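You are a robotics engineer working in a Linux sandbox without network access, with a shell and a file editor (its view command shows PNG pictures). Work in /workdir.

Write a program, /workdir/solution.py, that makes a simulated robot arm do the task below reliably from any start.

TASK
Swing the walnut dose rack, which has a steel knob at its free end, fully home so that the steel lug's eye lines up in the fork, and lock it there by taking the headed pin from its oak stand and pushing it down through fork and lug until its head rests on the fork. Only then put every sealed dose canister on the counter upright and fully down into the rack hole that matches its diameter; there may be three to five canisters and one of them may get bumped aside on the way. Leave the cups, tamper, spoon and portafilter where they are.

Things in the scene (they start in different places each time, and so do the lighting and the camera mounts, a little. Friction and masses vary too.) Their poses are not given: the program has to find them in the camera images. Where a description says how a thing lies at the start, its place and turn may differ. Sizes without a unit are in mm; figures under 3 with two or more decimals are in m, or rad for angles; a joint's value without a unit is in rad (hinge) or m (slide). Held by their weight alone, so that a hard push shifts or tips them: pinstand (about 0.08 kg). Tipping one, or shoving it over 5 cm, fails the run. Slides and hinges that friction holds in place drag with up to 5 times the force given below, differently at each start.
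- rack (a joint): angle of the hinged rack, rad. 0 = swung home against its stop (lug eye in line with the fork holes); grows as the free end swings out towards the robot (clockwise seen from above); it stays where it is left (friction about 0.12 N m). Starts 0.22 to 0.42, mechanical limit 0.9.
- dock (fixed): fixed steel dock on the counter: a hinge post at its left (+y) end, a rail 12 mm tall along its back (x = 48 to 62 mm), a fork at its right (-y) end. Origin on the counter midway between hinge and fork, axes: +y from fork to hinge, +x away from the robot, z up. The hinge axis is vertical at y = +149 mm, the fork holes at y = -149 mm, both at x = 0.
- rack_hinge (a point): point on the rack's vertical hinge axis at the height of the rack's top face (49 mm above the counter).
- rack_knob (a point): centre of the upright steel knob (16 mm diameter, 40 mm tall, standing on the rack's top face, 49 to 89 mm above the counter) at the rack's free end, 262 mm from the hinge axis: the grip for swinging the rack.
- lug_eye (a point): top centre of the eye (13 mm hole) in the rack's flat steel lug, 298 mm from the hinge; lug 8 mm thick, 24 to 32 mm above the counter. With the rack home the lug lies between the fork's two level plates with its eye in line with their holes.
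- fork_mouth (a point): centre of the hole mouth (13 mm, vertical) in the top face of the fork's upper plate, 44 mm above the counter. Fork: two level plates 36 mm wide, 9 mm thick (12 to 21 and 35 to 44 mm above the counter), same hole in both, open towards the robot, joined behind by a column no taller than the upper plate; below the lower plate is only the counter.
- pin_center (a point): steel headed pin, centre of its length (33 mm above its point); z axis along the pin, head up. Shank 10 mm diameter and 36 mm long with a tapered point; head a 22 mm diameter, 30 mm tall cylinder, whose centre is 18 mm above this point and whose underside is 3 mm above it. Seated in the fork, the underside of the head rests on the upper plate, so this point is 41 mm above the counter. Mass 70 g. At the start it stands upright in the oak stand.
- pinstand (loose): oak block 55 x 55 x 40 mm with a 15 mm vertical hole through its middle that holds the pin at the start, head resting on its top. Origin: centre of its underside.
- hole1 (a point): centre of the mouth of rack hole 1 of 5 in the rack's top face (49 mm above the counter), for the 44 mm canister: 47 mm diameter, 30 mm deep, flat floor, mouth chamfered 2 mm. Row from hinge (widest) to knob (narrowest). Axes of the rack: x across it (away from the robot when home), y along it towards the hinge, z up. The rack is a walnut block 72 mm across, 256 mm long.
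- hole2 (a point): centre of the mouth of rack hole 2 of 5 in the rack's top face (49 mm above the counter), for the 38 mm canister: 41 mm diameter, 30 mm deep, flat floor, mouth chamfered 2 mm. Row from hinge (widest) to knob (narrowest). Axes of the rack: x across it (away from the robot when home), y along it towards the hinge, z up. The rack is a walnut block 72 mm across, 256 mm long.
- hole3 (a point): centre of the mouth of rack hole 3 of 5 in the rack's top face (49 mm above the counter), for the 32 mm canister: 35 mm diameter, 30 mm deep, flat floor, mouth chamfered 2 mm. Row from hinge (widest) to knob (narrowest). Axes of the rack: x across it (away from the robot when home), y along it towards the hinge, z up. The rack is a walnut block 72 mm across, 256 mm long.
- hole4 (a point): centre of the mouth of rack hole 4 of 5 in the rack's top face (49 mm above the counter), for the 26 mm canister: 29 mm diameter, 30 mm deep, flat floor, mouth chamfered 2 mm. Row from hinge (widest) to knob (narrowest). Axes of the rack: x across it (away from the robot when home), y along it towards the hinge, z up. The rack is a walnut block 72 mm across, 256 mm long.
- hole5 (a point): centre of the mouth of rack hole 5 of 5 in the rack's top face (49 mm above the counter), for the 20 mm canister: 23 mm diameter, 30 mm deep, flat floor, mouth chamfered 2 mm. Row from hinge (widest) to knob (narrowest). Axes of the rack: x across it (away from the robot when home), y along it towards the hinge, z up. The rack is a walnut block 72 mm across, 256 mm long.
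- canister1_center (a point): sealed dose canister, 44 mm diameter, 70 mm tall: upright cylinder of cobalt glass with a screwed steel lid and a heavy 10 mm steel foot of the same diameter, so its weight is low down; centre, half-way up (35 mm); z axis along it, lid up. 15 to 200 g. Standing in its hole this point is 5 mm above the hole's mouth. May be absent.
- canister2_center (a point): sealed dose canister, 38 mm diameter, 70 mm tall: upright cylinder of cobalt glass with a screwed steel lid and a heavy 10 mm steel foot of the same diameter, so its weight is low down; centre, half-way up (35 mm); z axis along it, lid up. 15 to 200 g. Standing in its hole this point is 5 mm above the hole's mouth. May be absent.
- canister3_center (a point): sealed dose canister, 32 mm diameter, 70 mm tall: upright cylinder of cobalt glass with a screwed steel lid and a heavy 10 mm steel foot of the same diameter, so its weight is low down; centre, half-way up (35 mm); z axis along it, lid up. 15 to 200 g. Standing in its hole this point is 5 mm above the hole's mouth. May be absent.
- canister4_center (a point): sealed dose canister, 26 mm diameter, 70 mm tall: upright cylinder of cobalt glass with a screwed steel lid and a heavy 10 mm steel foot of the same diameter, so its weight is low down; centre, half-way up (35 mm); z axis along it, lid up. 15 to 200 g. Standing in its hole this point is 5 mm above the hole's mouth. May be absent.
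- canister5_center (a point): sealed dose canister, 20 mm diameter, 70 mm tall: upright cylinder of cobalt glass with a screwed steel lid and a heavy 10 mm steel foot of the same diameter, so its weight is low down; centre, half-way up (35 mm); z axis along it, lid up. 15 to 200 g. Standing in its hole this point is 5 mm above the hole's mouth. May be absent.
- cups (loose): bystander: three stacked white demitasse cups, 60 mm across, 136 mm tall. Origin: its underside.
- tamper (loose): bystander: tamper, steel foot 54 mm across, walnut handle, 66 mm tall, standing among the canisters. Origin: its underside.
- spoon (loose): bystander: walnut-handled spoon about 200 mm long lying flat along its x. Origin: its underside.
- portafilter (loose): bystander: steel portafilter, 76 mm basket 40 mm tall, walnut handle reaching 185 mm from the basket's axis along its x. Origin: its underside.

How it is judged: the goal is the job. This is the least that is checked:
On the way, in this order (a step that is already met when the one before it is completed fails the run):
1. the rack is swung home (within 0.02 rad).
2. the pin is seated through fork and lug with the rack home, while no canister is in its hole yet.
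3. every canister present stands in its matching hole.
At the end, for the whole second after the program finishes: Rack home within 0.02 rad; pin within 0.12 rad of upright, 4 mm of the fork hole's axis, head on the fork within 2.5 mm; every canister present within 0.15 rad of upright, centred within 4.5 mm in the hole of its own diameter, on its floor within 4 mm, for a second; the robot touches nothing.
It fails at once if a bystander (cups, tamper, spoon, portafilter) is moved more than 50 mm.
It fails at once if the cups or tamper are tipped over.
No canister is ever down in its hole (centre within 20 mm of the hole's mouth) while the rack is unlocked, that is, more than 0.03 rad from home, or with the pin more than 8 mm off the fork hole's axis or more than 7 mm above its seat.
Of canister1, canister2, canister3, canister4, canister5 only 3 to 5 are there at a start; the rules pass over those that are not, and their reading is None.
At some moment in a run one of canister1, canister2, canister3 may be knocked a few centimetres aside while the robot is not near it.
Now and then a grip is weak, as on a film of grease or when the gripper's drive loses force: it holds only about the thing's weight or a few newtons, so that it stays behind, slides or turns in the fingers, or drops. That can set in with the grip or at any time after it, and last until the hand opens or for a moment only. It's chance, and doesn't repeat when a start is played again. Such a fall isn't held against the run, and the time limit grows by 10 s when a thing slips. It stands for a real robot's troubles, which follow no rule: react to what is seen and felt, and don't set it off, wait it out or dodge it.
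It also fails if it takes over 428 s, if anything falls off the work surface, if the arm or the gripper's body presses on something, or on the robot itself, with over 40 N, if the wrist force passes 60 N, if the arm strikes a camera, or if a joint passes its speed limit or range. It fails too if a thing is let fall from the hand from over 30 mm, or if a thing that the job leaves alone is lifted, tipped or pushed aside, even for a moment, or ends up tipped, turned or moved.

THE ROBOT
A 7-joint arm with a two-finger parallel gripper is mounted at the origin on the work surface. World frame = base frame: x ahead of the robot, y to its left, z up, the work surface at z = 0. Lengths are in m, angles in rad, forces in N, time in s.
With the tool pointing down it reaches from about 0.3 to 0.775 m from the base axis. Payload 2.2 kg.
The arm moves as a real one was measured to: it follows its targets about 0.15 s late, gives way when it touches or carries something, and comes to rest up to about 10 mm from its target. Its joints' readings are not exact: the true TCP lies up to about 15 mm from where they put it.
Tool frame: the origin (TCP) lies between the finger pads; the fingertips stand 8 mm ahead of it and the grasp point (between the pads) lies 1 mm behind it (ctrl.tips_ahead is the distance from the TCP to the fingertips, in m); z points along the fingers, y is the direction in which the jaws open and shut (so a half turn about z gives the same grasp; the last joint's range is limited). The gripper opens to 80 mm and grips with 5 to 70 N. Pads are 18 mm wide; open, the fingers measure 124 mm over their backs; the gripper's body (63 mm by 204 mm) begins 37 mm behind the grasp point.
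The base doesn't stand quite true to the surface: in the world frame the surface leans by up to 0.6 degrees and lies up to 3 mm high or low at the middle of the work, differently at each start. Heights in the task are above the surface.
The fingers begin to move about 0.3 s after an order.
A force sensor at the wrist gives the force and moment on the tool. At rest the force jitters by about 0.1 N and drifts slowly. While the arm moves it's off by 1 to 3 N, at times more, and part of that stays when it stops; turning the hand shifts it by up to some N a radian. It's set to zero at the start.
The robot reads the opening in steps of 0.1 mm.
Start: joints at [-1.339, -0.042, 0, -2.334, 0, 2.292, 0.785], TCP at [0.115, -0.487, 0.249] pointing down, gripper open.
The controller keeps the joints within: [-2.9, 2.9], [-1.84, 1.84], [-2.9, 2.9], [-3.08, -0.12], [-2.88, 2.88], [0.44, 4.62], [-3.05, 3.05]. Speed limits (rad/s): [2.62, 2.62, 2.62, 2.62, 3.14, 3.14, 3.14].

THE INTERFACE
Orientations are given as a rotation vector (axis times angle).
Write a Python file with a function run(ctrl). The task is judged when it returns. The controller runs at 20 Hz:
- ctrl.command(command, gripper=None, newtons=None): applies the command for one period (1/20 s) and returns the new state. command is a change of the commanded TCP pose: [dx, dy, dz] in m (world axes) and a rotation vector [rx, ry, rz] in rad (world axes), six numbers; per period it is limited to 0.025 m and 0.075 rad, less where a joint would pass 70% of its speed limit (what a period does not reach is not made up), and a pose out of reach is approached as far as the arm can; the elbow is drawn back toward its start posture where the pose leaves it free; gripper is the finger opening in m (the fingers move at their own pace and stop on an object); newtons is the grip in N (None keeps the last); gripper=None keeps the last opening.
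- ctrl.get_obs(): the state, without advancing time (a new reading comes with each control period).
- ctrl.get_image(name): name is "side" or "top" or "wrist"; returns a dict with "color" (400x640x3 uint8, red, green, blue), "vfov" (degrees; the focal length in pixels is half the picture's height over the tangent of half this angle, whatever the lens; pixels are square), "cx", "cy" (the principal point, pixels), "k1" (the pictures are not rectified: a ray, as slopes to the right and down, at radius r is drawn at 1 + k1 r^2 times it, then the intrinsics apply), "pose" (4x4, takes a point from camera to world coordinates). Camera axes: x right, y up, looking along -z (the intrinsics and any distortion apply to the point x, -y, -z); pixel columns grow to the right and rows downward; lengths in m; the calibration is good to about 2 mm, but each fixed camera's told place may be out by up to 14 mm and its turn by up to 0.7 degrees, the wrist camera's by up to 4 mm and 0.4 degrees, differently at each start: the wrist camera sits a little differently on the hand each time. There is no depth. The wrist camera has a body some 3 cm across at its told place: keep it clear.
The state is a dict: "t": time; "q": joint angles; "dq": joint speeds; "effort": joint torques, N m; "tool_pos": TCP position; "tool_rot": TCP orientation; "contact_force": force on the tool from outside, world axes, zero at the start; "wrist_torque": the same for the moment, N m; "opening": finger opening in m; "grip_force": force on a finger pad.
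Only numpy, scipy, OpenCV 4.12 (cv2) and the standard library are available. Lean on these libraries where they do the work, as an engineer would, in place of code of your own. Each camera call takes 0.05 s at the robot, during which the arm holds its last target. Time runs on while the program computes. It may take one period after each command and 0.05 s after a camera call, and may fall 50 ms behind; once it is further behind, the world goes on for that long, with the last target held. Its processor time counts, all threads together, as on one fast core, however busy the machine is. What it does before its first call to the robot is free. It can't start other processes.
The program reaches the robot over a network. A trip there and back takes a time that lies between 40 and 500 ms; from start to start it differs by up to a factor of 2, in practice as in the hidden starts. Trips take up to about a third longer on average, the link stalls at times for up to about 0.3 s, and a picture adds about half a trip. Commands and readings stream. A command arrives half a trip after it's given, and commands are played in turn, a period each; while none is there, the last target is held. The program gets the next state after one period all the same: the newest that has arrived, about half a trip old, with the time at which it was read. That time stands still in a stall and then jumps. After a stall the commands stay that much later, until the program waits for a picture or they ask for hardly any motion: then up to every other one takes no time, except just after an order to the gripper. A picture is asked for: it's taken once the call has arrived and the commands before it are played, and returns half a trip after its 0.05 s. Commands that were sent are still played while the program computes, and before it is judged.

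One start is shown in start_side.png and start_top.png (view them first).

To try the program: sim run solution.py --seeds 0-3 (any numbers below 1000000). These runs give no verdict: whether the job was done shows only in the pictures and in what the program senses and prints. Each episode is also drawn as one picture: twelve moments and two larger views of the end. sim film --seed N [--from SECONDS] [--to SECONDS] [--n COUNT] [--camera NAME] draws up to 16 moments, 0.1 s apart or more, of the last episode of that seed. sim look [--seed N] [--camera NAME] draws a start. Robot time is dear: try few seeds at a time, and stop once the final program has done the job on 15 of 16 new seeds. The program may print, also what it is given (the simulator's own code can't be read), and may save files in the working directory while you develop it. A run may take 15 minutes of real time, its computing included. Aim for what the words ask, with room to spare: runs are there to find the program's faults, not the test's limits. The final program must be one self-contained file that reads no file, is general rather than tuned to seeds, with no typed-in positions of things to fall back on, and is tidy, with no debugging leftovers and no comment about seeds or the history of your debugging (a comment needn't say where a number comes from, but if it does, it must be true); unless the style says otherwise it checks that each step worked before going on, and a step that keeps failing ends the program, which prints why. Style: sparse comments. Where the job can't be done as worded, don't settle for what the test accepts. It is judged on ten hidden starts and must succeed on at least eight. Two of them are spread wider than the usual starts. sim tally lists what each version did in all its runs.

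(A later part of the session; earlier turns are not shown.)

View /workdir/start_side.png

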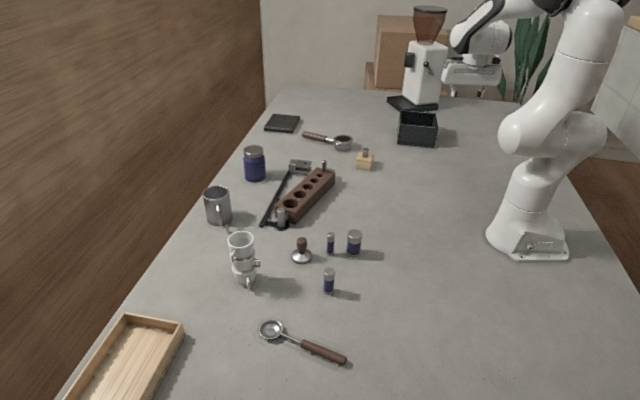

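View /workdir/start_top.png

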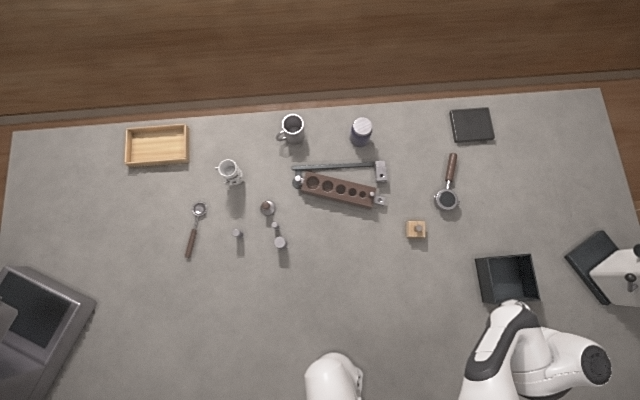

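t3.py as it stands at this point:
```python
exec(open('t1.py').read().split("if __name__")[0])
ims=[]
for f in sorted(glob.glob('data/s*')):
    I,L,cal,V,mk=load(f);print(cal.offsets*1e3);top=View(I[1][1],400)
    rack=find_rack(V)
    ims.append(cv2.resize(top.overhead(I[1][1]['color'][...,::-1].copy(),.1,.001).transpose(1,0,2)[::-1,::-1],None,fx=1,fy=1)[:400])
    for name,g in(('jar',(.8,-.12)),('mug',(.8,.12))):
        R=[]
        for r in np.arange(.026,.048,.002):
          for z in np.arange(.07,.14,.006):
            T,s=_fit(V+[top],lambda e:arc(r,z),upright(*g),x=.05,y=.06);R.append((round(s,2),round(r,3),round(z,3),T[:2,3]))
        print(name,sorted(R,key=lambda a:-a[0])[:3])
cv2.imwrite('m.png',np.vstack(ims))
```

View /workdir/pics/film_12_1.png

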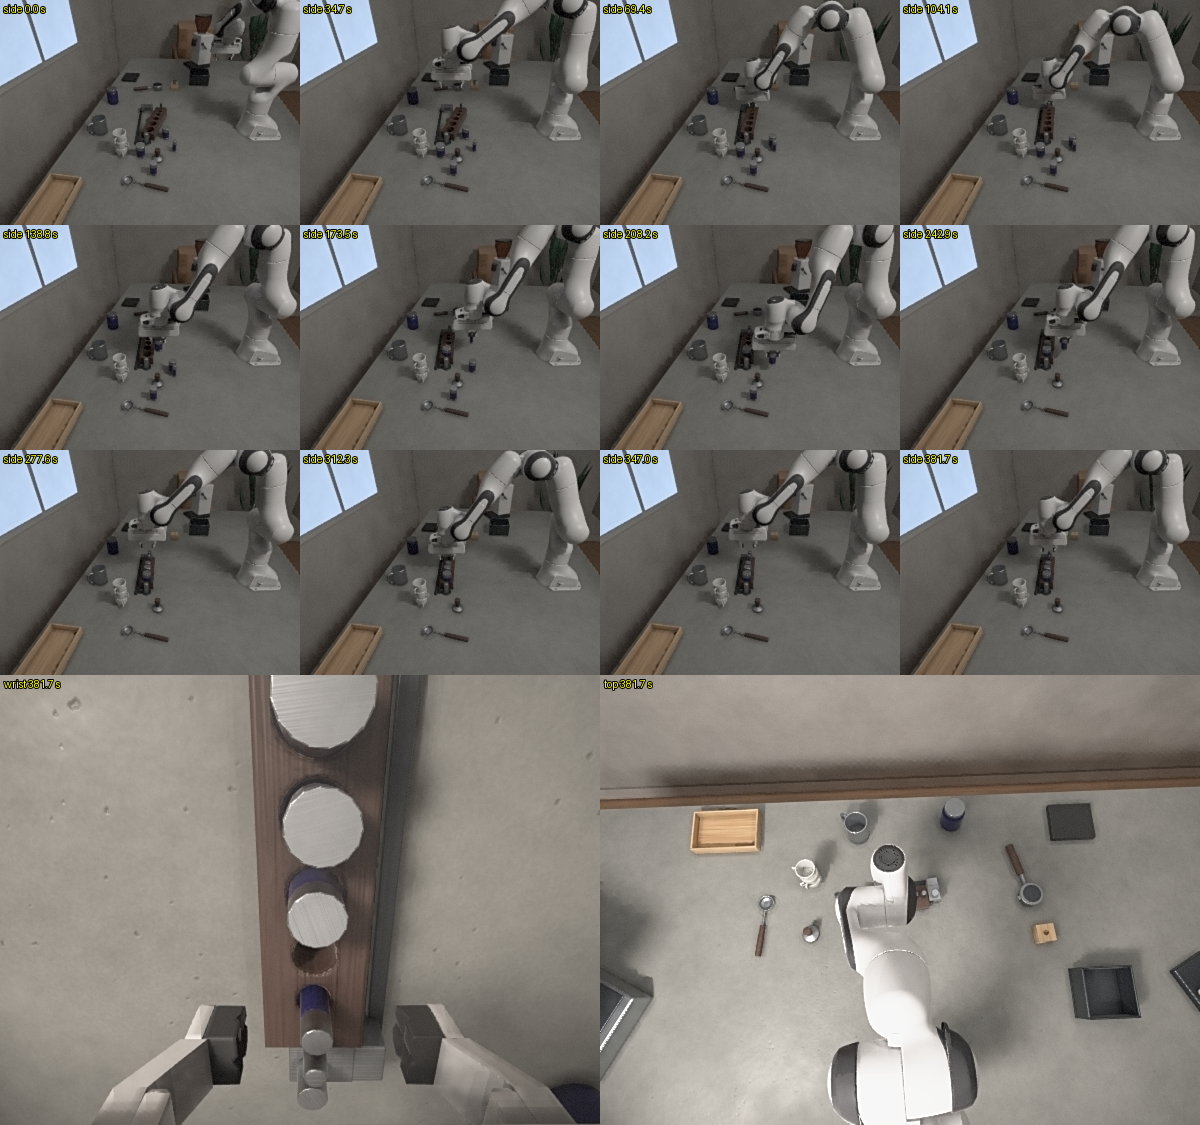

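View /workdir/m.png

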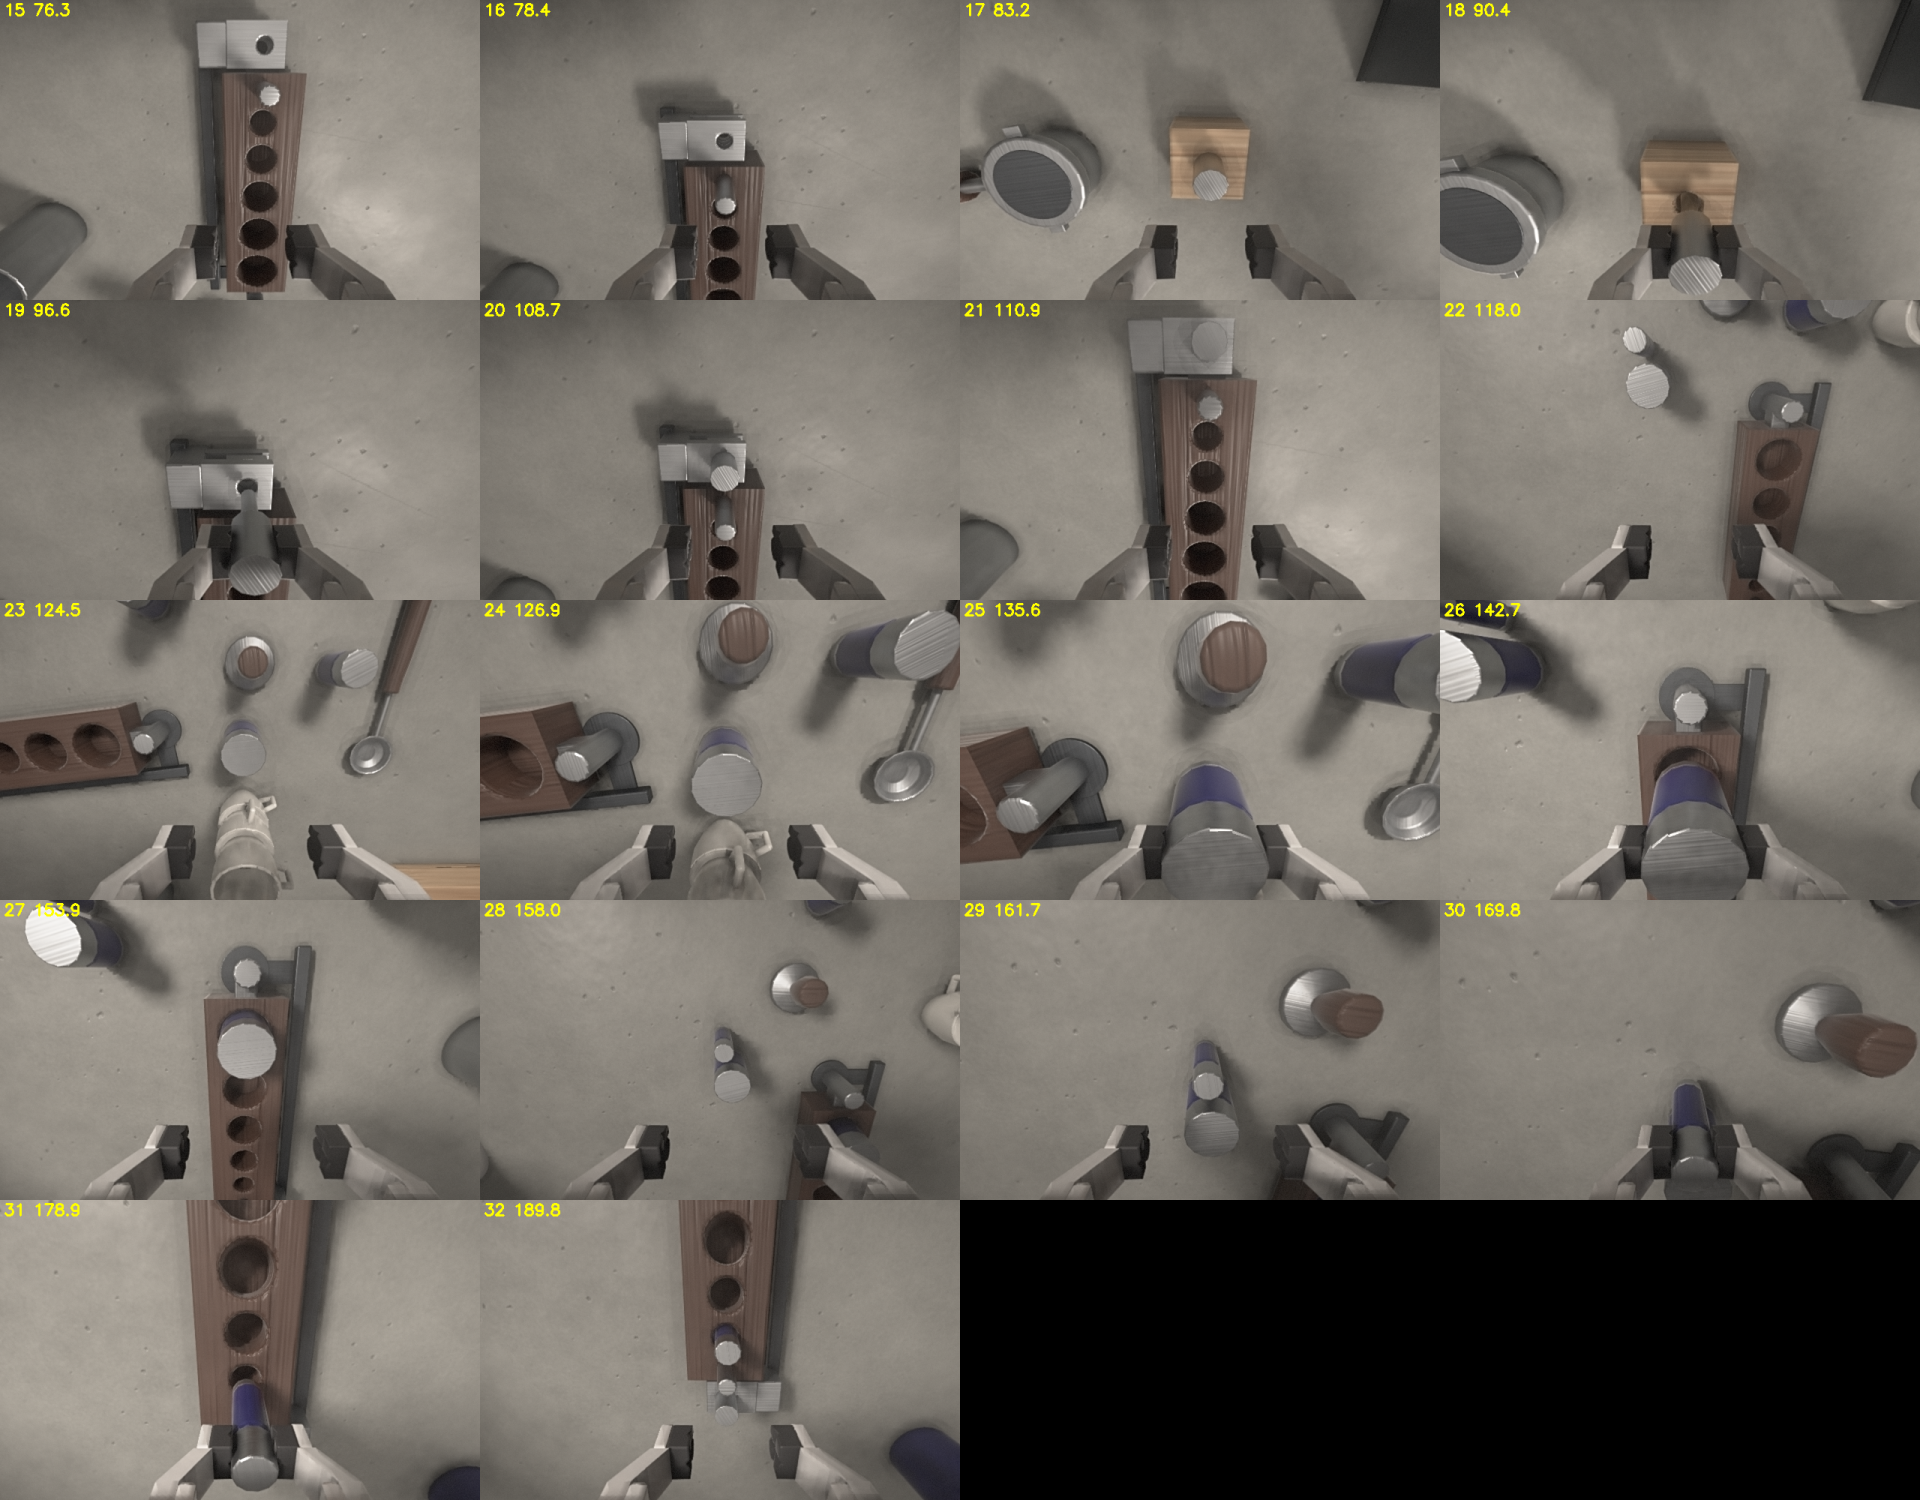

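```bash
cd /workdir; cat > t3.py <<'E'
exec(open('t1.py').read().split("if __name__")[0])
I,L,cal,V,mk=load('data/r88685.pkl')
print([(len(b),b.mean(0)) for b in wooden_things(V,.032)])
cv2.imwrite('m.png',np.vstack([np.hstack([v.rgb[...,::-1] for v in V[:3]]),np.hstack([np.dstack([v.wood*255]*3) for v in V[:3]]),np.hstack([v.rgb[...,::-1] for v in V[3:6]])]))
try:find_stand(V)
except Exception as e:print(e)
I,L,cal,V,mk=load('data/r08d3e.pkl');S=find_standing(V);P=find_stand(V)
def sc(V,o,T):
    tot=[]
    for v in V:
        m=o(apply(inv(T),v.pose[:3,3]));p=v.project(apply(T,m));z=(p[:,1]-p[:,0])@[1,1j];z=z**2/abs(z)**2;e=sample(v.fine_edges,p.mean(1)[None])[0];tot+=list(e[:,0]*z.real+e[:,1]*z.imag)
    return np.mean(tot)
for j,r,T,top in((17,.011,P,.066),(24,.022,upright(*S[44]),.07),(29,.01,upright(*S[20]),.07)):
    v=mk(*I[j],330)
    print(r,'lid',[(round(dr*1e3,1),round(_fit([v],lambda e:arc(r+dr,top),T,x=.0001,y=.0001)[1],2)) for dr in np.arange(-.001,.0005,.0002)])
    print(r,'sides',[(round(dr*1e3,1),round(sc([v],lambda e:round_outline(Round('',r+dr,0.013,.052,(),0))(e)[24:],T),2)) for dr in np.arange(-.0016,.0005,.0002)])
E
python3 t3.py | sed 's/np.float64//g'
```

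View /workdir/m.png

```text
calibrated on 1869 patches, median error 0.11 mm
[(4847, array([ 0.5263, -0.199 ])), (162, array([0.4927, 0.5129])), (114, array([0.5498, 0.1934])), (42, array([0.5442, 0.5016])), (25, array([ 0.5339, -0.4228]))]
the pin was not found in its stand
calibrated on 1645 patches, median error 0.12 mm
   fit outline [0.455  0.1331 0.    ] moved [-8.3 13.1  0. ] 0.248 0.05
   glass 38 mm canister 0.36250000000000004
   fit outline [0.5604 0.2809 0.    ] moved [-2.5 22.9  0. ] 0.347 0.06
   fit outline [0.5573 0.2802 0.    ] moved [-5.6 22.2  0. ] 0.255 0.06
   fit outline [0.5549 0.2776 0.    ] moved [-7.9 19.6  0. ] 0.203 0.05
   glass 44 mm canister 0.9833333333333334
   fit outline [0.4873 0.3754 0.    ] moved [7.5 7.3 0. ] 0.223 0.02
   fit outline [0.4842 0.3779 0.    ] moved [4.5 9.8 0. ] 0.392 0.02
   fit outline [0.4815 0.3762 0.    ] moved [1.8 8.2 0. ] 0.257 0.02
   glass 32 mm canister 0.9833333333333334
   fit outline [0.4034 0.2273 0.    ] moved [-4.1  4.   0. ] 0.384 0.04
   glass 20 mm canister 0.53
   fit outline [ 0.4472 -0.4562  0.004 ] moved [ 1.  -3.2  0. ] 0.297 0.02
0.011 lid [((-1.0), (0.34)), ((-0.8), (0.39)), ((-0.6), (0.41)), ((-0.4), (0.39)), ((-0.2), (0.36)), ((0.0), (0.32)), ((0.2), (0.28)), ((0.4), (0.25))]
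0.011 sides [((-1.6), (0.05)), ((-1.4), (0.05)), ((-1.2), (0.07)), ((-1.0), (0.11)), ((-0.8), (0.16)), ((-0.6), (0.22)), ((-0.4), (0.25)), ((-0.2), (0.27)), ((0.0), (0.26)), ((0.2), (0.23)), ((0.4), (0.18))]
0.022 lid [((-1.0), (0.49)), ((-0.8), (0.51)), ((-0.6), (0.53)), ((-0.4), (0.52)), ((-0.2), (0.48)), ((0.0), (0.41)), ((0.2), (0.32)), ((0.4), (0.29))]
0.022 sides [((-1.6), (0.22)), ((-1.4), (0.21)), ((-1.2), (0.2)), ((-1.0), (0.19)), ((-0.8), (0.19)), ((-0.6), (0.18)), ((-0.4), (0.18)), ((-0.2), (0.18)), ((0.0), (0.18)), ((0.2), (0.17)), ((0.4), (0.15))]
0.01 lid [((-1.0), (0.6)), ((-0.8), (0.63)), ((-0.6), (0.61)), ((-0.4), (0.58)), ((-0.2), (0.5)), ((0.0), (0.41)), ((0.2), (0.39)), ((0.4), (0.39))]
0.01 sides [((-1.6), (0.28)), ((-1.4), (0.29)), ((-1.2), (0.31)), ((-1.0), (0.32)), ((-0.8), (0.35)), ((-0.6), (0.39)), ((-0.4), (0.42)), ((-0.2), (0.43)), ((0.0), (0.42)), ((0.2), (0.4)), ((0.4), (0.36))]
```

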